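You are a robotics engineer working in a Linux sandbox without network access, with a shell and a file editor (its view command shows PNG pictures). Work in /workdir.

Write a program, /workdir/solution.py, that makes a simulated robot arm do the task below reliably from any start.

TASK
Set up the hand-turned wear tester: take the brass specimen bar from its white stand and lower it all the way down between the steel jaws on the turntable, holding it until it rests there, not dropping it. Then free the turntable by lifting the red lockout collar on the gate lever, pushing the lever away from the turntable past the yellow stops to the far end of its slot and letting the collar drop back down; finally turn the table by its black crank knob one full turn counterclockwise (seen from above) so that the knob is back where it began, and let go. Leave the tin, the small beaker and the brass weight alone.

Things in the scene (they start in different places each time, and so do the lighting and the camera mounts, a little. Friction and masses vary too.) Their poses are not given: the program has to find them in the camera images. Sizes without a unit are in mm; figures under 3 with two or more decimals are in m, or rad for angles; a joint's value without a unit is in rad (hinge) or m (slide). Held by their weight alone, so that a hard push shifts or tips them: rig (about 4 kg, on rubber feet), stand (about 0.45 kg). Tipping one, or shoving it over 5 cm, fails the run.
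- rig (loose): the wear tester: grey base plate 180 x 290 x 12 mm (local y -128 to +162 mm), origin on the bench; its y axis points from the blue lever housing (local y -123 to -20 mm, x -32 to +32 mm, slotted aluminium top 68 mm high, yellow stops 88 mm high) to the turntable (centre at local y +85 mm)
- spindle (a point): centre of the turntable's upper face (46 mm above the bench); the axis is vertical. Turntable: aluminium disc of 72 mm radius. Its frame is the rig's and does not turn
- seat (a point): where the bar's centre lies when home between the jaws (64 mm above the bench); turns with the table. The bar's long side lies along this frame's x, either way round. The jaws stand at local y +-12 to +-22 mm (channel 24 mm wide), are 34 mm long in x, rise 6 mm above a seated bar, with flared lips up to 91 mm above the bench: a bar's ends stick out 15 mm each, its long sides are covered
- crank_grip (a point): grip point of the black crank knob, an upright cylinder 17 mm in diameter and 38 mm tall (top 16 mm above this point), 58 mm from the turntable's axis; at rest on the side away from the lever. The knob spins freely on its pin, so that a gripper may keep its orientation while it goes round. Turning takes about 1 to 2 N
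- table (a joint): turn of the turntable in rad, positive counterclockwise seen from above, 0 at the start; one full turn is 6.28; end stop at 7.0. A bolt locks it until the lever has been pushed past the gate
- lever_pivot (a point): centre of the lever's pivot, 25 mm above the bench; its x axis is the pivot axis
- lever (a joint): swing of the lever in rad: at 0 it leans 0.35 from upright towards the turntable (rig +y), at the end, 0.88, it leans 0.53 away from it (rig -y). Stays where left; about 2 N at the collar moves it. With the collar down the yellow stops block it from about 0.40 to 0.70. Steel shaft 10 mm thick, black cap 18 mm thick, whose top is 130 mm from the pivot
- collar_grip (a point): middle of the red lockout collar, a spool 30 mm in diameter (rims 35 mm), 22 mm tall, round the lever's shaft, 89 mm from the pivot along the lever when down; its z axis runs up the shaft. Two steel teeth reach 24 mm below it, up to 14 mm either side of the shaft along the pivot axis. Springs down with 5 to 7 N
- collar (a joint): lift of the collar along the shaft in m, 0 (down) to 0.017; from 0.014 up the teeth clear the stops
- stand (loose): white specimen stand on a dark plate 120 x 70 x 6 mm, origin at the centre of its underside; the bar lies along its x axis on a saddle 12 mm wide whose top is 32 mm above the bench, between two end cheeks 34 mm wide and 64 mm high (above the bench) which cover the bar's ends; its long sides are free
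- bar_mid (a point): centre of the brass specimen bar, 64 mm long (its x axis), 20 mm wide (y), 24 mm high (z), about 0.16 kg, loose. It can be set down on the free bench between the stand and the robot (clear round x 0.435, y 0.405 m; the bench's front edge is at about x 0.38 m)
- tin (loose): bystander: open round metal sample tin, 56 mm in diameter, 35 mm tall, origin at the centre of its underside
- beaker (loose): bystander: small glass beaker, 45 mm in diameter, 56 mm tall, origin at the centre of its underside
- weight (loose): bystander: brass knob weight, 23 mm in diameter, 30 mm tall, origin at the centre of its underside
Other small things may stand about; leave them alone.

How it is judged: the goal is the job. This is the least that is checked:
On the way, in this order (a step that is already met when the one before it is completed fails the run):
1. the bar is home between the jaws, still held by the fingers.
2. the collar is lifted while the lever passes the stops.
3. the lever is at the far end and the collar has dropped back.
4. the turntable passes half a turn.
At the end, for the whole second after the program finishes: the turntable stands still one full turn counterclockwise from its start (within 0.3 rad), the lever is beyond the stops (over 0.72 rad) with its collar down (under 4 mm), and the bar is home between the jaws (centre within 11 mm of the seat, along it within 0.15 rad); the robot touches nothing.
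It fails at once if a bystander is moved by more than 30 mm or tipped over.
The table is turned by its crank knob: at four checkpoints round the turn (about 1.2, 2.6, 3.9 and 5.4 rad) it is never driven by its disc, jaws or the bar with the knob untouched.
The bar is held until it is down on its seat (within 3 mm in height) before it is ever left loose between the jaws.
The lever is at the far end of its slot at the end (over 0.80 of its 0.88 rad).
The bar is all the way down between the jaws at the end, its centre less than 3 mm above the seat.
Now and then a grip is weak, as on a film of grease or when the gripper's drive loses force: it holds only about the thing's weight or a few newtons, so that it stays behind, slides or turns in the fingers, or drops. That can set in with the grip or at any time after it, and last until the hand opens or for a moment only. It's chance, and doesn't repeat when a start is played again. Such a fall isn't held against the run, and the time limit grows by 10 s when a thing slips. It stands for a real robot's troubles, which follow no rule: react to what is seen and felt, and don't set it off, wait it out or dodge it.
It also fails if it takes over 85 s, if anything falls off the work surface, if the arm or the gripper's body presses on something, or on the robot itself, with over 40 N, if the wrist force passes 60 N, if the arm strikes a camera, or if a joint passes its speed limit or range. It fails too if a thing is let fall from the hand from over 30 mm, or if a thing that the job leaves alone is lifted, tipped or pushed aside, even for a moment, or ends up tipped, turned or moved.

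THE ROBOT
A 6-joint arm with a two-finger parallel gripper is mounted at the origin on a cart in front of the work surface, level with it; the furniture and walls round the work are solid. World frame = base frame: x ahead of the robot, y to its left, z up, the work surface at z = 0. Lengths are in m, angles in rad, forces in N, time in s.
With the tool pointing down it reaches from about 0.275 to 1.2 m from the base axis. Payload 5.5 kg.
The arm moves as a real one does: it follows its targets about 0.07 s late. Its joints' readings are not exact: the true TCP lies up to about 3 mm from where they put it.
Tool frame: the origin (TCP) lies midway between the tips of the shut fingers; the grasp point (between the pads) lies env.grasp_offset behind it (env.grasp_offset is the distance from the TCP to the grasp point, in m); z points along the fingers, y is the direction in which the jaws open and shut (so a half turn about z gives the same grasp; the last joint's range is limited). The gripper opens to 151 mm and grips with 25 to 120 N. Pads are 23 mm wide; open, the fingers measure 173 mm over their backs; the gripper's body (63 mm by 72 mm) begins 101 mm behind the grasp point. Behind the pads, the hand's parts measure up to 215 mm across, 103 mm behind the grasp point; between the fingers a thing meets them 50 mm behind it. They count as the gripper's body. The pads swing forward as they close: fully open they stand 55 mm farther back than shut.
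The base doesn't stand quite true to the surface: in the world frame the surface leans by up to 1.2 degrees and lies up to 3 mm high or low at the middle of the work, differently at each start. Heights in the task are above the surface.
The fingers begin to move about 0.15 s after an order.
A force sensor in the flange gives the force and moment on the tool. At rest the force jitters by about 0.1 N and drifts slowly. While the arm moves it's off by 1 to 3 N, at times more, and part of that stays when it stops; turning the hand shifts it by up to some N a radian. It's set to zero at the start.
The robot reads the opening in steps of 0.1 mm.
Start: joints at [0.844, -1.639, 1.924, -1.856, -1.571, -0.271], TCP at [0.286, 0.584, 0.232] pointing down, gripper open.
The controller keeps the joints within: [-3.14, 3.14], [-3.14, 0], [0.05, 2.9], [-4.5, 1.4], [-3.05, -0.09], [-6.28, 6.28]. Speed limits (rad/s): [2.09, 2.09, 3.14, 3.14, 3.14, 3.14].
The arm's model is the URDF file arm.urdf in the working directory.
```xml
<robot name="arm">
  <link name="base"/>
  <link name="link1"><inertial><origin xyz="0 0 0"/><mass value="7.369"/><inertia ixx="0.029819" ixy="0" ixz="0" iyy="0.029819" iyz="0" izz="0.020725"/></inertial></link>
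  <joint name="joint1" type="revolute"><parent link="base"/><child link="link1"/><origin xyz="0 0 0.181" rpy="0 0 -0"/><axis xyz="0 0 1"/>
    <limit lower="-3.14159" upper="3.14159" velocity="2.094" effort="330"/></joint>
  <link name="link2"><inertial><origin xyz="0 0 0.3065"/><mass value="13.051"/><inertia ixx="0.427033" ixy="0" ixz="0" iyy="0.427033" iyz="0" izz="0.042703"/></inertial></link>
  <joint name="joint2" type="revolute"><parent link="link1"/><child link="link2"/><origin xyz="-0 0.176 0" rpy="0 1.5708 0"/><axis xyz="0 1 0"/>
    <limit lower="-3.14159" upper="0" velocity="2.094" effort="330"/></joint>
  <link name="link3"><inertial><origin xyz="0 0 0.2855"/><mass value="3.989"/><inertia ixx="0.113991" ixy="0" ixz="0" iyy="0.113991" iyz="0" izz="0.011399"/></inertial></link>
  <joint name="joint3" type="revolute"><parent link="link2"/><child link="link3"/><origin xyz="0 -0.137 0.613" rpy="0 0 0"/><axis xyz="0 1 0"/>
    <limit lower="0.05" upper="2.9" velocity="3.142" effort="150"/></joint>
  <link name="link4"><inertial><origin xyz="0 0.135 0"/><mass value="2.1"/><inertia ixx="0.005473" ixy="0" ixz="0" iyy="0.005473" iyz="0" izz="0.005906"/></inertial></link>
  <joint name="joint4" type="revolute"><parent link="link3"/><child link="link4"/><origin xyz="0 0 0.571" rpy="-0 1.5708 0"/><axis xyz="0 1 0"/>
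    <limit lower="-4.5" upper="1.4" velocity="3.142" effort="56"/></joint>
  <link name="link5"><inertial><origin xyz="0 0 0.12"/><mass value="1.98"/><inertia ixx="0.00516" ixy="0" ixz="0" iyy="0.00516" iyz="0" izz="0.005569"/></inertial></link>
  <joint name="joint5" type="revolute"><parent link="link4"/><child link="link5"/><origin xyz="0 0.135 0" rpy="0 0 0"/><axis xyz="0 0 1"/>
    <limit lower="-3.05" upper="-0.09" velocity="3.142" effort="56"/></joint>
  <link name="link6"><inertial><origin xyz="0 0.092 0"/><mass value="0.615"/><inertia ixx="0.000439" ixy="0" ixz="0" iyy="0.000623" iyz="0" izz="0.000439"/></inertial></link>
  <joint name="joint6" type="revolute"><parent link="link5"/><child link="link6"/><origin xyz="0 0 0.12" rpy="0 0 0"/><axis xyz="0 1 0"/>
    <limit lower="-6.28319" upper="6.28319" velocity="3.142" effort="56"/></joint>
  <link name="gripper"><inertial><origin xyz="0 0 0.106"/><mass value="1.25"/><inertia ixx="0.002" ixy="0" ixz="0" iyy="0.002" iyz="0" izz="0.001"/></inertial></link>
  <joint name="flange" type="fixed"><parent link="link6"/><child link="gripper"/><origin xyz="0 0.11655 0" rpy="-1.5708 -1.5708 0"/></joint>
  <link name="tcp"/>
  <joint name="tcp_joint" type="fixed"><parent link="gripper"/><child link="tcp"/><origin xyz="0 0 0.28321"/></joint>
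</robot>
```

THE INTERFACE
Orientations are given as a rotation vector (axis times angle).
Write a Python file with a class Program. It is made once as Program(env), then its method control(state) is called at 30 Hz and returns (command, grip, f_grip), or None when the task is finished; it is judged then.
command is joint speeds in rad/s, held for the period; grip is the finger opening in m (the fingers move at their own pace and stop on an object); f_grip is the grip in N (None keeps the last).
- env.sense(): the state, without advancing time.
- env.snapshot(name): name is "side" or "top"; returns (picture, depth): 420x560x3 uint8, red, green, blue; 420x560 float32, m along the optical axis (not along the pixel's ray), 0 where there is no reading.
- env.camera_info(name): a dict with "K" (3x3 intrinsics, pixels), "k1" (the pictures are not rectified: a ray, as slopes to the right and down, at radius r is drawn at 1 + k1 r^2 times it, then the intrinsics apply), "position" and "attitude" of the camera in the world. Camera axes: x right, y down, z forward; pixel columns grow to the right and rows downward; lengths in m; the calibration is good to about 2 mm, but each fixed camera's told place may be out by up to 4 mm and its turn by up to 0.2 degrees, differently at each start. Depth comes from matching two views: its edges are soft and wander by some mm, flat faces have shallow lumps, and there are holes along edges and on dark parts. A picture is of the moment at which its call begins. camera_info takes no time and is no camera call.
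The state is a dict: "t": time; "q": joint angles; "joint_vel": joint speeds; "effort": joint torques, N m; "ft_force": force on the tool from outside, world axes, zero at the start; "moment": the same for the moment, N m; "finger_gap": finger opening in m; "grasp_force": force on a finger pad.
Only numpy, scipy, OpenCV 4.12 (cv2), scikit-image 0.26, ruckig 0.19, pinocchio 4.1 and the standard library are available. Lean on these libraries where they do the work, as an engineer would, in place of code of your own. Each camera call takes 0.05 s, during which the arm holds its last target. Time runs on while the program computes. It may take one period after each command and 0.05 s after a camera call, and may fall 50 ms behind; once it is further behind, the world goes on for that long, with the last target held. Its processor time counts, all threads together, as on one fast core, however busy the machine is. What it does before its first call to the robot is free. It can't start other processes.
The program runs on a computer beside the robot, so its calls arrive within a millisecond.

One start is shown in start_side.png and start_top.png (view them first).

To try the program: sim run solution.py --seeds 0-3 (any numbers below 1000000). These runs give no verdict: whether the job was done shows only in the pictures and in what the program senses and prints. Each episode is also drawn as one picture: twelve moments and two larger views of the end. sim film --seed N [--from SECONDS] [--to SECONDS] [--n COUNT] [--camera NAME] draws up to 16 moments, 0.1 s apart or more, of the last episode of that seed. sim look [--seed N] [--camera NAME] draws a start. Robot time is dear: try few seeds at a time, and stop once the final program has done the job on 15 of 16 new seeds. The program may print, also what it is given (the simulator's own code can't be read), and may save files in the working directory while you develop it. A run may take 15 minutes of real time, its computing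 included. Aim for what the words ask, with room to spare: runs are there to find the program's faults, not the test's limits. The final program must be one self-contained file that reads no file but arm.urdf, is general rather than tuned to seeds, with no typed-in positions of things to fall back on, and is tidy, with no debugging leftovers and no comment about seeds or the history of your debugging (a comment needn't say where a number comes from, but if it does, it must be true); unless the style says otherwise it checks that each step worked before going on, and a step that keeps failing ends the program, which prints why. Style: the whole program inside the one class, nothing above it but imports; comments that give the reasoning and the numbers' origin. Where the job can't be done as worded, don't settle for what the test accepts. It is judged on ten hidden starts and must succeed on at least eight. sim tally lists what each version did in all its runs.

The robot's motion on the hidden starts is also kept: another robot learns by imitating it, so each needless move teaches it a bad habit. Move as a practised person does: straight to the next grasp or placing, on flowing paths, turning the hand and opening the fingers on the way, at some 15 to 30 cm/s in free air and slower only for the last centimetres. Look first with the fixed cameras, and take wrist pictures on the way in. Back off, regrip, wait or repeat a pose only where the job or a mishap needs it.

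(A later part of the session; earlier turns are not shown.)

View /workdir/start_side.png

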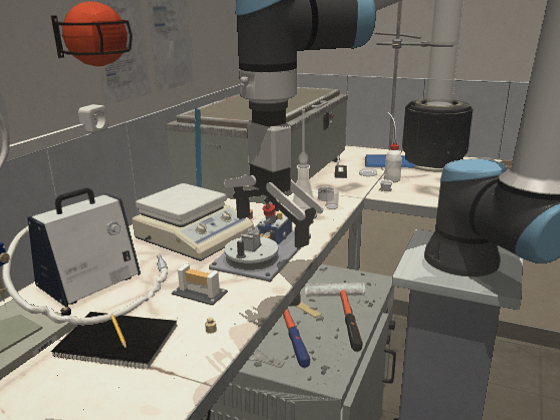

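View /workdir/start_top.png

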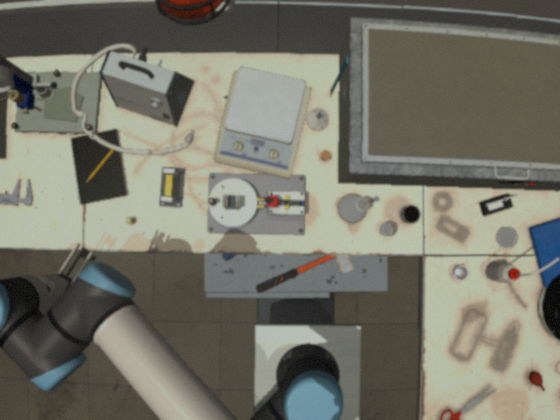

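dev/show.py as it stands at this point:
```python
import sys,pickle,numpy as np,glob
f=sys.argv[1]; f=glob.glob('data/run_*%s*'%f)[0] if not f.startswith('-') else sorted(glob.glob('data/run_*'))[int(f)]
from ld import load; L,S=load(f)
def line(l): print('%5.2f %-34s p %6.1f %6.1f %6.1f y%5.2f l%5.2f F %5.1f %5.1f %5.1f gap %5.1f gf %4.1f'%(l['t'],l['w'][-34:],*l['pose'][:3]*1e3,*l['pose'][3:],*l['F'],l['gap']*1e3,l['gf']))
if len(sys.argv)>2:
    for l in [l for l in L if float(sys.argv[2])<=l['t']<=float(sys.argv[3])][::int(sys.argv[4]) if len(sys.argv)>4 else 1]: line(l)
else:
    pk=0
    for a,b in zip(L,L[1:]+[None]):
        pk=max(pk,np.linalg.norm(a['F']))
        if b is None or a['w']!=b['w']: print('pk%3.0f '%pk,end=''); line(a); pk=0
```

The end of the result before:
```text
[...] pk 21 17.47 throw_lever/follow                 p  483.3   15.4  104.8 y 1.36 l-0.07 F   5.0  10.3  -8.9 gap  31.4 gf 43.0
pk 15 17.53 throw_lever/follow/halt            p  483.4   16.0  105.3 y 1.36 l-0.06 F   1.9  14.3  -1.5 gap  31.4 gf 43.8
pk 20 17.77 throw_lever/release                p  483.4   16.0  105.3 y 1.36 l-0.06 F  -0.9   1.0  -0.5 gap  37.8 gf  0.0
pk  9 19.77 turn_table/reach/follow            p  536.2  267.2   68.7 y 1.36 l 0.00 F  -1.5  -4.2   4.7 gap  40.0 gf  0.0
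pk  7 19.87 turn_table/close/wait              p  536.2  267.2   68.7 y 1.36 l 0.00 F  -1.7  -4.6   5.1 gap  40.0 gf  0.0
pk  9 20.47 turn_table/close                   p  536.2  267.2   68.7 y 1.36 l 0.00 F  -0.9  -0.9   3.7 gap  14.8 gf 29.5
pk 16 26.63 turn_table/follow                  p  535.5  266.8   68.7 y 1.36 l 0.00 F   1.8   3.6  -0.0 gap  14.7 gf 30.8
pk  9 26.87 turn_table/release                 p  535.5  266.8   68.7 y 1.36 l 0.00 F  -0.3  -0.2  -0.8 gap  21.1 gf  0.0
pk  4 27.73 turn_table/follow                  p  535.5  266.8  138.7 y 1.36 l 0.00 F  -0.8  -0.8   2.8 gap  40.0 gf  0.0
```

View /workdir/pics/film_7_0.png

```bash
cd /workdir; python3 dev/show.py -1 7.3 8.1; python3 dev/show.py -1 13.7 18.2 ;  python3 dev/show.py -1 18.2 27 5
```

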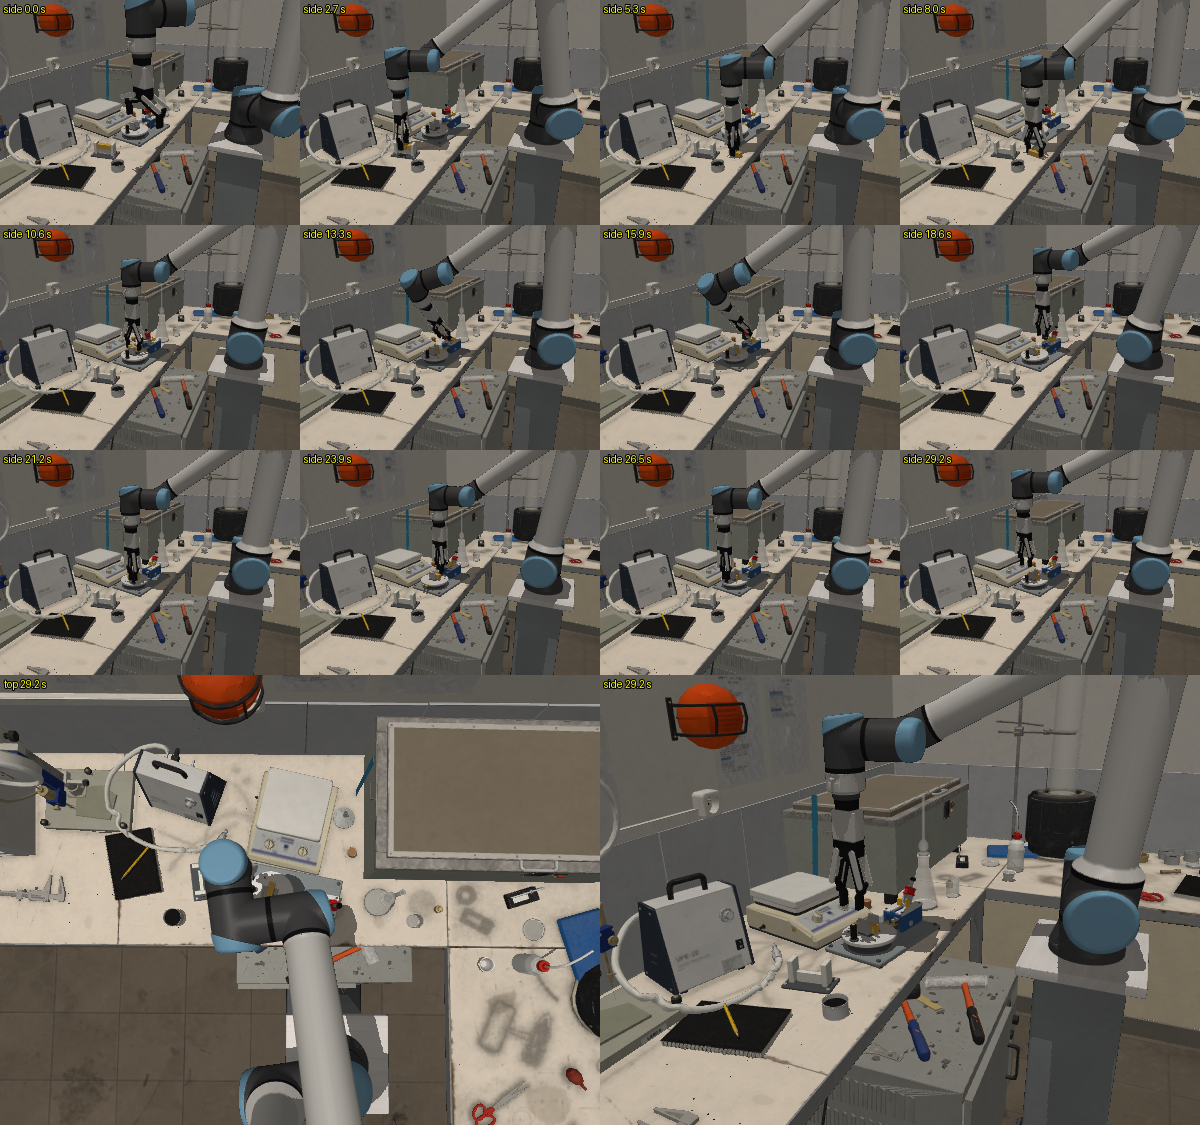

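```text
 7.30 load_bar/follow                    p  432.5  385.8    4.4 y 1.36 l 0.00 F   0.1   0.2   0.1 gap  90.0 gf  0.0
 7.33 load_bar/follow                    p  432.5  385.8    4.4 y 1.36 l 0.00 F   0.0   0.3   0.0 gap  90.0 gf  0.0
 7.37 load_bar/follow                    p  432.5  385.8    4.4 y 1.36 l 0.00 F  -0.0   0.6   0.3 gap  90.0 gf  0.0
 7.40 load_bar/close                     p  432.5  385.8    4.4 y 1.36 l 0.00 F   0.1  -0.0   0.2 gap  90.0 gf  0.0
 7.43 load_bar/close                     p  432.5  385.8    4.4 y 1.36 l 0.00 F   0.1  -0.0  -0.0 gap  90.0 gf  0.0
 7.47 load_bar/close                     p  432.5  385.8    4.4 y 1.36 l 0.00 F   0.1  -0.3  -0.1 gap  90.0 gf  0.0
 7.50 load_bar/close                     p  432.5  385.8    4.4 y 1.36 l 0.00 F   0.2  -0.3  -0.0 gap  90.0 gf  0.0
 7.53 load_bar/close                     p  432.5  385.8    4.4 y 1.36 l 0.00 F   0.2  -0.0  -0.1 gap  90.0 gf  0.0
 7.57 load_bar/close                     p  432.5  385.8    4.4 y 1.36 l 0.00 F   0.3  -0.1  -0.1 gap  88.5 gf  0.0
 7.60 load_bar/close                     p  432.5  385.8    4.4 y 1.36 l 0.00 F   0.2  -0.1  -0.3 gap  83.6 gf  0.0
 7.63 load_bar/close                     p  432.5  385.8    4.4 y 1.36 l 0.00 F   0.3  -0.1  -0.2 gap  78.4 gf  0.0
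 7.67 load_bar/close                     p  432.5  385.8    4.4 y 1.36 l 0.00 F   0.3   0.1  -0.6 gap  73.0 gf  0.0
 7.70 load_bar/close                     p  432.5  385.8    4.4 y 1.36 l 0.00 F   0.4  -0.4  -0.2 gap  67.7 gf  0.0
 7.73 load_bar/close                     p  432.5  385.8    4.4 y 1.36 l 0.00 F -11.8  -6.6  41.6 gap  63.0 gf 33.8
 7.77 load_bar/close                     p  432.5  385.8    4.4 y 1.36 l 0.00 F   0.8   0.7   4.6 gap  62.5 gf 44.7
 7.80 load_bar/close                     p  432.5  385.8    4.4 y 1.36 l 0.00 F   0.5   0.6   4.1 gap  62.5 gf 44.5
 7.83 load_bar/press_home/follow         p  432.5  385.8    4.5 y 1.36 l 0.00 F   0.3   0.4   5.1 gap  62.5 gf 44.5
 7.87 load_bar/press_home/follow         p  432.6  385.7    4.8 y 1.36 l 0.00 F   0.5   0.4   4.6 gap  62.5 gf 44.6
 7.90 load_bar/press_home/follow         p  432.6  385.6    5.5 y 1.36 l 0.00 F   1.3   1.3   2.2 gap  62.5 gf 44.4
 7.93 load_bar/press_home/follow         p  432.8  385.2    7.1 y 1.36 l 0.00 F   1.0   1.0  -1.4 gap  62.5 gf 44.0
 7.97 load_bar/press_home/follow         p  433.1  384.6    9.7 y 1.36 l 0.00 F  -0.2   0.5  -3.4 gap  62.5 gf 43.9
 8.00 load_bar/press_home/follow         p  433.6  383.8   13.5 y 1.36 l 0.00 F  -0.5   0.8  -3.9 gap  62.5 gf 43.9
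 8.03 load_bar/press_home/follow         p  434.2  382.6   18.5 y 1.36 l 0.00 F  -0.3   0.7  -4.6 gap  62.5 gf 43.9
 8.07 load_bar/press_home/follow         p  434.9  381.3   24.2 y 1.36 l 0.00 F  -0.7   1.6  -4.8 gap  62.5 gf 43.9
 8.10 load_bar/press_home/follow         p  435.6  379.9   30.3 y 1.36 l 0.00 F  -0.2   1.3  -4.3 gap  62.5 gf 43.9
13.70 throw_lever/close/wait             p  496.4   81.9  102.6 y 1.36 l 0.77 F   0.4  -0.8   0.4 gap  55.0 gf  0.0
13.73 throw_lever/close/wait             p  496.4   81.9  102.6 y 1.36 l 0.77 F   0.5  -0.7   0.7 gap  55.0 gf  0.0
13.77 throw_lever/close                  p  496.4   81.9  102.6 y 1.36 l 0.77 F  -0.1   0.0   0.1 gap  55.0 gf  0.0
13.80 throw_lever/close                  p  496.4   81.9  102.6 y 1.36 l 0.77 F  -0.2  -0.2   0.0 gap  55.0 gf  0.0
13.83 throw_lever/close                  p  496.4   81.9  102.6 y 1.36 l 0.77 F  -0.3  -0.1  -0.1 gap  55.0 gf  0.0
13.87 throw_lever/close                  p  496.4   81.9  102.6 y 1.36 l 0.77 F  -0.1  -0.1   0.1 gap  55.0 gf  0.0
13.90 throw_lever/close                  p  496.4   81.9  102.6 y 1.36 l 0.77 F  -0.1   0.0   0.2 gap  55.0 gf  0.0
13.93 throw_lever/close                  p  496.4   81.9  102.6 y 1.36 l 0.77 F  -0.0   0.2   0.2 gap  53.5 gf  0.0
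13.97 throw_lever/close                  p  496.4   81.9  102.6 y 1.36 l 0.77 F  -0.2  -0.2  -0.0 gap  48.6 gf  0.0
14.00 throw_lever/close                  p  496.4   81.9  102.6 y 1.36 l 0.77 F  -0.0   0.0  -0.1 gap  43.4 gf  0.0
14.03 throw_lever/close                  p  496.4   81.9  102.6 y 1.36 l 0.77 F  -0.2   0.1   0.1 gap  39.7 gf  0.0
14.07 throw_lever/close                  p  496.4   81.9  102.6 y 1.36 l 0.77 F  -0.2   0.1  -0.0 gap  38.4 gf  0.0
14.10 throw_lever/close                  p  496.4   81.9  102.6 y 1.36 l 0.77 F  -0.3   0.1   0.2 gap  37.4 gf  0.0
14.13 throw_lever/close                  p  496.4   81.9  102.6 y 1.36 l 0.77 F   0.0   0.0  -0.1 gap  36.4 gf  0.0
14.17 throw_lever/close                  p  496.4   81.9  102.6 y 1.36 l 0.77 F   0.3   0.3   0.2 gap  35.3 gf  0.3
14.20 throw_lever/close                  p  496.4   81.9  102.6 y 1.36 l 0.77 F   2.5   0.6   0.8 gap  34.4 gf  2.0
14.23 throw_lever/close                  p  496.4   81.9  102.6 y 1.36 l 0.77 F   1.6   1.6   2.0 gap  33.6 gf  9.2
14.27 throw_lever/close                  p  496.4   82.0  102.6 y 1.36 l 0.77 F   0.6   2.6   3.9 gap  32.9 gf 19.6
14.30 throw_lever/close                  p  496.4   82.0  102.6 y 1.36 l 0.77 F   0.4   3.8   5.8 gap  32.1 gf 31.3
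14.33 throw_lever/close                  p  496.4   82.0  102.6 y 1.36 l 0.77 F  -0.3   3.7   6.0 gap  31.7 gf 39.4
14.37 throw_lever/close                  p  496.4   82.0  102.6 y 1.36 l 0.77 F  -0.4   3.1   5.3 gap  31.6 gf 39.5
14.40 throw_lever/follow                 p  496.4   82.0  102.6 y 1.36 l 0.77 F   0.0   2.8   5.0 gap  31.6 gf 39.5
14.43 throw_lever/follow                 p  496.4   82.0  102.7 y 1.36 l 0.77 F  -0.0   2.3   4.7 gap  31.6 gf 39.6
14.47 throw_lever/follow                 p  496.4   82.1  103.0 y 1.36 l 0.77 F   0.1   2.3   4.7 gap  31.6 gf 39.6
14.50 throw_lever/follow                 p  496.4   82.3  103.5 y 1.36 l 0.77 F   0.4   2.2   3.4 gap  31.6 gf 39.7
14.53 throw_lever/follow                 p  496.5   82.5  104.1 y 1.36 l 0.77 F   1.4   0.7   0.2 gap  31.6 gf 40.1
14.57 throw_lever/follow                 p  496.5   82.8  105.0 y 1.36 l 0.77 F   2.5  -1.7  -5.5 gap  31.5 gf 40.6
14.60 throw_lever/follow                 p  496.6   83.1  105.9 y 1.36 l 0.77 F   3.6  -1.9  -5.9 gap  31.5 gf 40.6
14.63 throw_lever/follow                 p  496.7   83.5  106.8 y 1.36 l 0.77 F   3.5  -2.6  -6.1 gap  31.5 gf 40.6
14.67 throw_lever/follow                 p  496.7   83.8  107.8 y 1.36 l 0.77 F   3.4  -2.6  -5.8 gap  31.5 gf 40.7
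14.70 throw_lever/follow                 p  496.8   84.1  108.7 y 1.36 l 0.77 F   3.3  -3.0  -6.0 gap  31.5 gf 40.7
14.73 throw_lever/follow                 p  496.9   84.4  109.7 y 1.36 l 0.77 F   2.9  -3.3  -5.8 gap  31.5 gf 40.7
14.77 throw_lever/follow                 p  497.0   84.8  110.6 y 1.36 l 0.77 F   3.1  -3.0  -5.6 gap  31.5 gf 40.7
14.80 throw_lever/follow                 p  497.0   85.1  111.5 y 1.36 l 0.77 F   2.9  -3.6  -5.9 gap  31.5 gf 40.8
14.83 throw_lever/follow                 p  497.1   85.4  112.5 y 1.36 l 0.77 F   2.5  -3.6  -6.2 gap  31.5 gf 40.8
14.87 throw_lever/follow                 p  497.2   85.7  113.4 y 1.36 l 0.77 F   2.6  -3.7  -6.6 gap  31.5 gf 40.8
14.90 throw_lever/follow                 p  497.2   86.0  114.3 y 1.36 l 0.77 F   2.7  -4.0  -6.5 gap  31.5 gf 40.8
14.93 throw_lever/follow                 p  497.3   86.3  115.0 y 1.36 l 0.77 F   2.9  -3.9  -6.7 gap  31.5 gf 40.8
14.97 throw_lever/follow                 p  497.3   86.5  115.6 y 1.36 l 0.77 F   2.5  -3.7  -6.3 gap  31.5 gf 40.8
15.00 throw_lever/follow                 p  497.4   86.7  116.1 y 1.36 l 0.77 F   2.3  -3.8  -6.8 gap  31.5 gf 40.8
15.03 throw_lever/follow                 p  497.4   86.8  116.4 y 1.36 l 0.77 F   2.5  -4.0  -6.5 gap  31.5 gf 40.9
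15.07 throw_lever/follow                 p  497.4   86.9  116.7 y 1.36 l 0.77 F   2.3  -3.8  -6.4 gap  31.5 gf 40.9
15.10 throw_lever/follow                 p  497.4   86.9  116.9 y 1.36 l 0.77 F   2.5  -3.7  -6.4 gap  31.5 gf 40.9
15.13 throw_lever/follow                 p  497.4   87.0  117.2 y 1.36 l 0.77 F   2.1  -4.0  -6.6 gap  31.5 gf 40.9
15.17 throw_lever/follow                 p  497.5   87.1  117.4 y 1.36 l 0.77 F   2.1  -4.1  -6.7 gap  31.5 gf 40.9
15.20 throw_lever/follow                 p  497.5   87.2  117.7 y 1.36 l 0.77 F   2.4  -4.5  -6.7 gap  31.5 gf 40.9
15.23 throw_lever/follow                 p  497.5   87.3  117.9 y 1.36 l 0.77 F   2.8  -4.6  -6.9 gap  31.5 gf 40.9
15.27 throw_lever/follow                 p  497.5   87.4  118.2 y 1.36 l 0.77 F   2.8  -4.4  -6.8 gap  31.5 gf 40.9
15.30 throw_lever/follow                 p  497.5   87.5  118.4 y 1.36 l 0.77 F   2.8  -4.6  -7.1 gap  31.5 gf 40.9
15.33 throw_lever/follow                 p  497.6   87.6  118.7 y 1.36 l 0.77 F   2.7  -4.4  -7.2 gap  31.5 gf 40.9
15.37 throw_lever/follow                 p  497.6   87.6  118.9 y 1.36 l 0.77 F   2.7  -4.4  -7.4 gap  31.5 gf 40.9
15.40 throw_lever/follow                 p  497.6   87.7  119.2 y 1.36 l 0.77 F   2.7  -4.6  -7.2 gap  31.5 gf 40.9
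15.43 throw_lever/follow                 p  497.6   87.8  119.4 y 1.36 l 0.77 F   2.7  -4.5  -7.4 gap  31.5 gf 40.9
15.47 throw_lever/follow                 p  497.6   87.9  119.7 y 1.36 l 0.77 F   2.7  -4.6  -7.5 gap  31.5 gf 40.9
15.50 throw_lever/follow                 p  497.6   88.0  119.9 y 1.36 l 0.77 F   2.7  -4.8  -7.3 gap  31.5 gf 40.9
15.53 throw_lever/follow                 p  497.7   88.1  120.2 y 1.36 l 0.77 F   2.5  -4.7  -7.6 gap  31.5 gf 40.9
15.57 throw_lever/follow/halt            p  497.6   87.9  119.7 y 1.36 l 0.77 F   3.3  -6.1 -11.5 gap  31.5 gf 41.4
15.60 throw_lever/follow/halt            p  497.6   87.9  119.7 y 1.36 l 0.77 F   4.5  -7.7 -14.9 gap  31.4 gf 41.7
15.63 throw_lever/follow                 p  497.7   87.9  119.6 y 1.36 l 0.77 F   5.0  -6.1 -11.9 gap  31.4 gf 42.1
15.67 throw_lever/follow                 p  497.7   87.8  119.6 y 1.36 l 0.77 F   4.2  -4.7  -9.0 gap  31.4 gf 42.4
15.70 throw_lever/follow                 p  497.6   87.5  119.7 y 1.36 l 0.77 F   3.6  -4.1  -7.8 gap  31.4 gf 42.4
15.73 throw_lever/follow                 p  497.6   87.1  119.9 y 1.36 l 0.76 F   3.6  -3.1  -7.6 gap  31.4 gf 42.5
15.77 throw_lever/follow                 p  497.4   86.4  120.1 y 1.36 l 0.75 F   3.6  -1.6  -7.9 gap  31.4 gf 42.6
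15.80 throw_lever/follow                 p  497.2   85.4  120.3 y 1.36 l 0.74 F   3.5  -0.8  -8.4 gap  31.4 gf 42.6
15.83 throw_lever/follow                 p  497.0   84.1  120.6 y 1.36 l 0.73 F   3.5  -0.5  -8.2 gap  31.4 gf 42.6
15.87 throw_lever/follow                 p  496.6   82.5  121.0 y 1.36 l 0.71 F   3.7   0.3  -8.5 gap  31.4 gf 42.6
15.90 throw_lever/follow                 p  496.3   80.6  121.4 y 1.36 l 0.69 F   3.8   0.0  -9.1 gap  31.4 gf 42.5
15.93 throw_lever/follow                 p  495.9   78.6  121.7 y 1.36 l 0.67 F   3.8   0.3  -9.9 gap  31.4 gf 42.4
15.97 throw_lever/follow                 p  495.4   76.5  122.0 y 1.36 l 0.64 F   4.2  -0.5 -11.6 gap  31.4 gf 42.2
16.00 throw_lever/follow                 p  495.0   74.4  122.3 y 1.36 l 0.62 F   4.3  -1.6 -12.5 gap  31.4 gf 42.0
16.03 throw_lever/follow                 p  494.6   72.3  122.4 y 1.36 l 0.60 F   5.8  -2.3 -14.8 gap  31.4 gf 41.8
16.07 throw_lever/follow                 p  494.3   70.6  122.5 y 1.36 l 0.58 F   6.1  -2.7 -16.8 gap  31.4 gf 41.7
16.10 throw_lever/follow                 p  494.1   69.4  122.4 y 1.36 l 0.56 F   6.1  -3.7 -18.1 gap  31.4 gf 41.9
16.13 throw_lever/follow                 p  493.9   68.5  122.3 y 1.36 l 0.55 F   5.4  -4.3 -19.6 gap  31.4 gf 42.0
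16.17 throw_lever/follow                 p  493.8   67.9  122.2 y 1.36 l 0.55 F   5.6  -4.2 -19.4 gap  31.4 gf 42.0
16.20 throw_lever/follow                 p  493.7   67.2  122.0 y 1.36 l 0.54 F   5.5  -3.9 -18.9 gap  31.4 gf 42.1
16.23 throw_lever/follow                 p  493.6   66.4  122.0 y 1.36 l 0.53 F   5.3  -1.8 -16.1 gap  31.4 gf 42.3
16.27 throw_lever/follow                 p  493.3   65.0  122.0 y 1.36 l 0.52 F   4.7  -0.8 -12.6 gap  31.4 gf 42.7
16.30 throw_lever/follow                 p  492.9   62.9  122.0 y 1.36 l 0.49 F   4.2   1.7 -10.4 gap  31.4 gf 43.0
16.33 throw_lever/follow                 p  492.4   60.8  122.0 y 1.36 l 0.47 F   3.4   3.9  -8.1 gap  31.4 gf 43.1
16.37 throw_lever/follow                 p  492.0   58.7  121.9 y 1.36 l 0.45 F   2.7   1.9  -8.7 gap  31.4 gf 43.1
16.40 throw_lever/follow                 p  491.5   56.6  121.7 y 1.36 l 0.42 F   1.9   1.1 -10.2 gap  31.4 gf 42.8
16.43 throw_lever/follow                 p  491.1   54.4  121.5 y 1.36 l 0.40 F   3.2   0.1 -13.0 gap  31.4 gf 42.6
16.47 throw_lever/follow                 p  490.6   52.3  121.2 y 1.36 l 0.38 F   4.7   1.0 -15.5 gap  31.4 gf 42.3
16.50 throw_lever/follow                 p  490.3   50.8  120.8 y 1.36 l 0.36 F   6.2   1.7 -17.6 gap  31.4 gf 42.2
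16.53 throw_lever/follow                 p  490.1   49.7  120.5 y 1.36 l 0.35 F   5.8   0.8 -18.2 gap  31.4 gf 42.1
16.57 throw_lever/follow                 p  490.0   48.8  120.2 y 1.36 l 0.34 F   5.8  -0.0 -19.1 gap  31.4 gf 42.0
16.60 throw_lever/follow                 p  489.8   48.0  119.9 y 1.36 l 0.33 F   4.9   0.8 -18.1 gap  31.4 gf 42.1
16.63 throw_lever/follow                 p  489.7   47.0  119.6 y 1.36 l 0.32 F   5.1   1.8 -17.2 gap  31.4 gf 42.2
16.67 throw_lever/follow                 p  489.4   45.8  119.3 y 1.36 l 0.30 F   4.9   3.3 -14.4 gap  31.4 gf 42.5
16.70 throw_lever/follow                 p  489.1   44.1  118.9 y 1.36 l 0.28 F   3.9   4.1 -12.8 gap  31.4 gf 42.7
16.73 throw_lever/follow                 p  488.6   42.0  118.4 y 1.36 l 0.26 F   4.2   5.7 -10.7 gap  31.4 gf 42.8
16.77 throw_lever/follow                 p  488.2   40.0  117.8 y 1.36 l 0.24 F   3.4   5.4 -10.8 gap  31.4 gf 42.8
16.80 throw_lever/follow                 p  487.8   38.0  117.2 y 1.36 l 0.21 F   4.1   4.9 -11.3 gap  31.4 gf 42.7
16.83 throw_lever/follow                 p  487.3   36.0  116.5 y 1.36 l 0.19 F   4.3   4.8 -12.3 gap  31.4 gf 42.6
16.87 throw_lever/follow                 p  486.9   34.0  115.7 y 1.36 l 0.17 F   5.4   4.2 -13.8 gap  31.4 gf 42.4
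16.90 throw_lever/follow                 p  486.6   32.3  115.0 y 1.36 l 0.15 F   6.8   5.0 -15.5 gap  31.4 gf 42.3
16.93 throw_lever/follow                 p  486.4   31.1  114.4 y 1.36 l 0.13 F   6.7   3.9 -17.0 gap  31.4 gf 42.2
16.97 throw_lever/follow                 p  486.2   30.2  113.9 y 1.36 l 0.12 F   5.6   3.6 -17.1 gap  31.4 gf 42.1
17.00 throw_lever/follow                 p  486.0   29.1  113.3 y 1.36 l 0.11 F   5.6   4.0 -16.1 gap  31.4 gf 42.2
17.03 throw_lever/follow                 p  485.8   27.9  112.7 y 1.36 l 0.09 F   5.6   5.6 -14.1 gap  31.4 gf 42.3
17.07 throw_lever/follow                 p  485.5   26.5  112.0 y 1.36 l 0.08 F   5.9   6.2 -14.0 gap  31.4 gf 42.4
17.10 throw_lever/follow                 p  485.2   25.1  111.2 y 1.36 l 0.06 F   6.1   7.7 -12.7 gap  31.4 gf 42.5
17.13 throw_lever/follow                 p  484.9   23.6  110.4 y 1.36 l 0.04 F   5.0   7.2 -11.5 gap  31.4 gf 42.6
17.17 throw_lever/follow                 p  484.6   22.0  109.5 y 1.36 l 0.02 F   4.7   6.9 -11.7 gap  31.4 gf 42.6
17.20 throw_lever/follow                 p  484.3   20.4  108.6 y 1.36 l 0.00 F   5.1   7.3 -12.5 gap  31.4 gf 42.6
17.23 throw_lever/follow                 p  484.0   19.3  107.9 y 1.36 l-0.01 F   5.3   6.8 -12.6 gap  31.4 gf 42.5
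17.27 throw_lever/follow                 p  483.8   18.2  107.2 y 1.36 l-0.03 F   5.4   6.4 -13.2 gap  31.4 gf 42.5
17.30 throw_lever/follow                 p  483.7   17.4  106.6 y 1.36 l-0.04 F   5.0   7.3 -13.8 gap  31.4 gf 42.4
17.33 throw_lever/follow                 p  483.6   16.8  106.1 y 1.36 l-0.05 F   6.1   7.3 -14.7 gap  31.4 gf 42.4
17.37 throw_lever/follow                 p  483.5   16.4  105.7 y 1.36 l-0.05 F   6.2   7.2 -14.5 gap  31.4 gf 42.4
17.40 throw_lever/follow                 p  483.4   16.0  105.4 y 1.36 l-0.06 F   5.4   7.2 -13.8 gap  31.4 gf 42.4
17.43 throw_lever/follow                 p  483.4   15.7  105.0 y 1.36 l-0.06 F   5.3   7.2 -13.2 gap  31.4 gf 42.5
17.47 throw_lever/follow                 p  483.3   15.4  104.8 y 1.36 l-0.07 F   5.0  10.3  -8.9 gap  31.4 gf 43.0
17.50 throw_lever/follow/halt            p  483.4   16.0  105.3 y 1.36 l-0.06 F   3.3  14.0  -3.9 gap  31.4 gf 43.4
17.53 throw_lever/follow/halt            p  483.4   16.0  105.3 y 1.36 l-0.06 F   1.9  14.3  -1.5 gap  31.4 gf 43.8
17.57 throw_lever/release                p  483.4   16.0  105.3 y 1.36 l-0.06 F   2.1  15.3  -3.1 gap  31.4 gf 43.6
17.60 throw_lever/release                p  483.4   16.0  105.3 y 1.36 l-0.06 F   2.8  14.3  -6.3 gap  31.4 gf 43.2
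17.63 throw_lever/release                p  483.4   16.0  105.3 y 1.36 l-0.06 F   3.1  13.0  -7.0 gap  31.4 gf 43.2
17.67 throw_lever/release                p  483.4   16.0  105.3 y 1.36 l-0.06 F   2.8  11.8  -6.7 gap  31.4 gf 43.1
17.70 throw_lever/release                p  483.4   16.0  105.3 y 1.36 l-0.06 F   2.9  11.7  -6.9 gap  31.4 gf 43.2
17.73 throw_lever/release                p  483.4   16.0  105.3 y 1.36 l-0.06 F   5.6  13.1 -13.9 gap  33.0 gf 14.1
17.77 throw_lever/release                p  483.4   16.0  105.3 y 1.36 l-0.06 F  -0.9   1.0  -0.5 gap  37.8 gf  0.0
17.80 turn_table/reach/follow            p  483.4   16.0  105.4 y 1.36 l-0.06 F  -1.8  -3.9   5.0 gap  43.1 gf  0.0
17.83 turn_table/reach/follow            p  483.4   16.0  105.6 y 1.36 l-0.06 F  -2.0  -3.7   4.5 gap  48.4 gf  0.0
17.87 turn_table/reach/follow            p  483.5   16.0  106.1 y 1.36 l-0.06 F  -1.9  -3.9   4.4 gap  53.6 gf  0.0
17.90 turn_table/reach/follow            p  483.5   16.2  107.1 y 1.36 l-0.06 F  -1.9  -3.6   4.0 gap  54.9 gf  0.0
17.93 turn_table/reach/follow            p  483.6   16.7  108.5 y 1.36 l-0.06 F  -1.8  -3.8   4.1 gap  55.0 gf  0.0
17.97 turn_table/reach/follow            p  483.8   17.9  110.3 y 1.36 l-0.06 F  -1.8  -4.2   3.9 gap  53.5 gf  0.0
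18.00 turn_table/reach/follow            p  484.3   20.0  112.3 y 1.36 l-0.06 F  -2.0  -4.4   3.8 gap  48.6 gf  0.0
18.03 turn_table/reach/follow            p  485.0   23.3  114.2 y 1.36 l-0.06 F  -1.8  -5.5   4.1 gap  43.4 gf  0.0
18.07 turn_table/reach/follow            p  485.9   27.8  115.9 y 1.36 l-0.06 F  -2.1  -5.1   4.3 gap  40.4 gf  0.0
18.10 turn_table/reach/follow            p  487.1   33.4  117.2 y 1.36 l-0.05 F  -2.7  -6.9   4.4 gap  40.1 gf  0.0
18.13 turn_table/reach/follow            p  488.5   40.1  118.1 y 1.36 l-0.05 F  -2.7  -6.6   4.5 gap  40.0 gf  0.0
18.17 turn_table/reach/follow            p  490.1   47.6  118.5 y 1.36 l-0.05 F  -2.1  -6.8   4.3 gap  40.0 gf  0.0
18.20 turn_table/reach/follow            p  491.7   55.5  118.6 y 1.36 l-0.05 F  -2.7  -7.6   4.3 gap  40.0 gf  0.0
18.20 turn_table/reach/follow            p  491.7   55.5  118.6 y 1.36 l-0.05 F  -2.7  -7.6   4.3 gap  40.0 gf  0.0
18.37 turn_table/reach/follow            p  500.3   96.2  118.7 y 1.36 l-0.04 F  -1.6  -4.9   6.1 gap  40.0 gf  0.0
18.53 turn_table/reach/follow            p  508.9  137.0  118.7 y 1.36 l-0.03 F  -2.1  -4.4   5.6 gap  40.0 gf  0.0
18.70 turn_table/reach/follow            p  517.4  177.8  118.7 y 1.36 l-0.02 F  -1.0  -5.1   4.1 gap  40.0 gf  0.0
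18.87 turn_table/reach/follow            p  526.0  218.5  118.7 y 1.36 l-0.01 F  -1.9  -3.7   4.1 gap  40.0 gf  0.0
19.03 turn_table/reach/follow            p  533.6  254.8  116.8 y 1.36 l-0.00 F  -1.7  -3.5   5.0 gap  40.0 gf  0.0
19.20 turn_table/reach/follow            p  536.2  267.0  105.1 y 1.36 l-0.00 F  -1.7  -2.3   6.2 gap  40.0 gf  0.0
19.37 turn_table/reach/follow            p  536.2  267.2   88.6 y 1.36 l 0.00 F  -2.1  -4.6   4.0 gap  40.0 gf  0.0
19.53 turn_table/reach/follow            p  536.2  267.2   73.8 y 1.36 l 0.00 F  -1.5  -4.1   4.8 gap  40.0 gf  0.0
19.70 turn_table/reach/follow            p  536.2  267.2   68.8 y 1.36 l 0.00 F  -1.5  -4.4   4.1 gap  40.0 gf  0.0
19.87 turn_table/close/wait              p  536.2  267.2   68.7 y 1.36 l 0.00 F  -1.7  -4.6   5.1 gap  40.0 gf  0.0
20.03 turn_table/close                   p  536.2  267.2   68.7 y 1.36 l 0.00 F   0.2   0.1   0.1 gap  40.0 gf  0.0
20.20 turn_table/close                   p  536.2  267.2   68.7 y 1.36 l 0.00 F   0.3  -0.2   0.1 gap  20.5 gf  0.0
20.37 turn_table/close                   p  536.2  267.2   68.7 y 1.36 l 0.00 F  -1.4  -0.5   4.7 gap  15.8 gf 16.8
20.53 turn_table/follow                  p  536.1  267.2   68.7 y 1.36 l 0.00 F  -0.6  -0.5   3.7 gap  14.8 gf 29.5
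20.70 turn_table/follow                  p  532.3  267.6   68.7 y 1.36 l 0.00 F   2.5   0.3   0.8 gap  14.8 gf 29.6
20.87 turn_table/follow                  p  519.6  267.7   68.7 y 1.36 l 0.00 F   3.8   8.3  -1.6 gap  14.8 gf 29.8
21.03 turn_table/follow                  p  506.1  265.3   68.7 y 1.36 l 0.00 F  -0.2  12.7  -0.6 gap  14.8 gf 29.9
21.20 turn_table/follow                  p  494.7  260.7   68.7 y 1.36 l 0.00 F  -2.4  11.9   2.6 gap  14.8 gf 30.1
21.37 turn_table/follow                  p  485.5  254.4   68.7 y 1.36 l 0.00 F  -5.7  11.4   5.0 gap  14.8 gf 30.5
21.53 turn_table/follow                  p  478.5  247.5   68.7 y 1.36 l 0.00 F  -7.8  10.9   5.8 gap  14.8 gf 30.7
21.70 turn_table/follow                  p  473.3  240.3   68.7 y 1.36 l 0.00 F  -9.2   8.9   7.2 gap  14.8 gf 30.8
21.87 turn_table/follow                  p  469.7  233.7   68.7 y 1.36 l 0.00 F  -9.6   7.2   9.3 gap  14.8 gf 31.0
22.03 turn_table/follow                  p  467.1  227.0   68.7 y 1.36 l 0.00 F -10.4   6.0   9.1 gap  14.8 gf 31.0
22.20 turn_table/follow                  p  465.3  218.8   68.7 y 1.36 l 0.00 F -10.5   4.8   8.5 gap  14.8 gf 31.1
22.37 turn_table/follow                  p  464.7  211.0   68.7 y 1.36 l 0.00 F -10.7   3.8   9.5 gap  14.8 gf 31.1
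22.53 turn_table/follow                  p  465.4  202.3   68.7 y 1.36 l 0.00 F -10.6   1.3   9.4 gap  14.8 gf 31.1
22.70 turn_table/follow                  p  467.2  194.1   68.7 y 1.36 l 0.00 F -10.4  -0.5   9.0 gap  14.8 gf 31.1
22.87 turn_table/follow                  p  470.8  185.6   68.7 y 1.36 l 0.00 F -10.0  -1.2   9.3 gap  14.8 gf 31.1
23.03 turn_table/follow                  p  474.8  178.8   68.7 y 1.36 l 0.00 F -10.8  -4.9   9.3 gap  14.8 gf 31.1
23.20 turn_table/follow                  p  480.6  171.8   68.7 y 1.36 l 0.00 F -10.8  -4.3   8.3 gap  14.8 gf 31.0
23.37 turn_table/follow                  p  487.6  165.8   68.7 y 1.36 l 0.00 F  -8.6  -6.7   7.9 gap  14.8 gf 31.0
23.53 turn_table/follow                  p  495.9  160.7   68.7 y 1.36 l 0.00 F  -7.3  -8.4   6.1 gap  14.8 gf 30.8
23.70 turn_table/follow                  p  506.0  157.0   68.7 y 1.36 l 0.00 F  -6.9 -10.6   5.1 gap  14.8 gf 30.6
23.87 turn_table/follow                  p  517.5  155.1   68.7 y 1.36 l 0.00 F  -4.9 -11.6   3.3 gap  14.8 gf 30.5
24.03 turn_table/follow                  p  529.0  155.5   68.7 y 1.36 l 0.00 F  -1.7 -12.2   0.6 gap  14.8 gf 30.2
24.20 turn_table/follow                  p  541.3  158.8   68.7 y 1.36 l 0.00 F   1.2 -12.4  -0.6 gap  14.8 gf 30.1
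24.37 turn_table/follow                  p  551.5  164.0   68.7 y 1.36 l 0.00 F   3.9 -11.9  -2.4 gap  14.8 gf 29.9
24.53 turn_table/follow                  p  560.1  170.8   68.7 y 1.36 l 0.00 F   6.0 -11.1  -4.0 gap  14.7 gf 29.9
24.70 turn_table/follow                  p  567.2  179.2   68.7 y 1.36 l 0.00 F   7.5  -9.5  -5.0 gap  14.7 gf 29.9
24.87 turn_table/follow                  p  572.2  187.8   68.7 y 1.36 l 0.00 F  10.1  -7.9  -6.4 gap  14.7 gf 30.0
25.03 turn_table/follow                  p  575.4  196.2   68.7 y 1.36 l 0.00 F  11.5  -6.2  -7.0 gap  14.7 gf 30.0
25.20 turn_table/follow                  p  577.2  205.1   68.7 y 1.36 l 0.00 F  11.2  -4.3  -6.2 gap  14.7 gf 30.0
25.37 turn_table/follow                  p  577.5  215.4   68.7 y 1.36 l 0.00 F  11.5  -2.5  -5.9 gap  14.7 gf 30.0
25.53 turn_table/follow                  p  575.9  225.7   68.7 y 1.36 l 0.00 F  11.5  -0.3  -6.1 gap  14.7 gf 30.0
25.70 turn_table/follow                  p  572.2  235.8   68.7 y 1.36 l 0.00 F  10.7   1.5  -5.2 gap  14.7 gf 30.0
25.87 turn_table/follow                  p  566.2  245.5   68.7 y 1.36 l 0.00 F  11.2   4.8  -6.4 gap  14.7 gf 30.0
26.03 turn_table/follow                  p  559.1  253.3   68.7 y 1.36 l 0.00 F  10.3   6.0  -4.9 gap  14.7 gf 30.1
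26.20 turn_table/follow                  p  550.2  259.8   68.7 y 1.36 l 0.00 F   8.0   7.7  -5.7 gap  14.7 gf 30.1
26.37 turn_table/follow                  p  541.1  264.5   68.7 y 1.36 l 0.00 F   5.8   7.4  -2.9 gap  14.7 gf 30.3
26.53 turn_table/follow                  p  535.8  266.7   68.7 y 1.36 l 0.00 F   2.6   5.1  -0.2 gap  14.7 gf 30.7
26.70 turn_table/release                 p  535.5  266.8   68.7 y 1.36 l 0.00 F   2.0   3.3   0.1 gap  14.7 gf 30.8
26.87 turn_table/release                 p  535.5  266.8   68.7 y 1.36 l 0.00 F  -0.3  -0.2  -0.8 gap  21.1 gf  0.0
```

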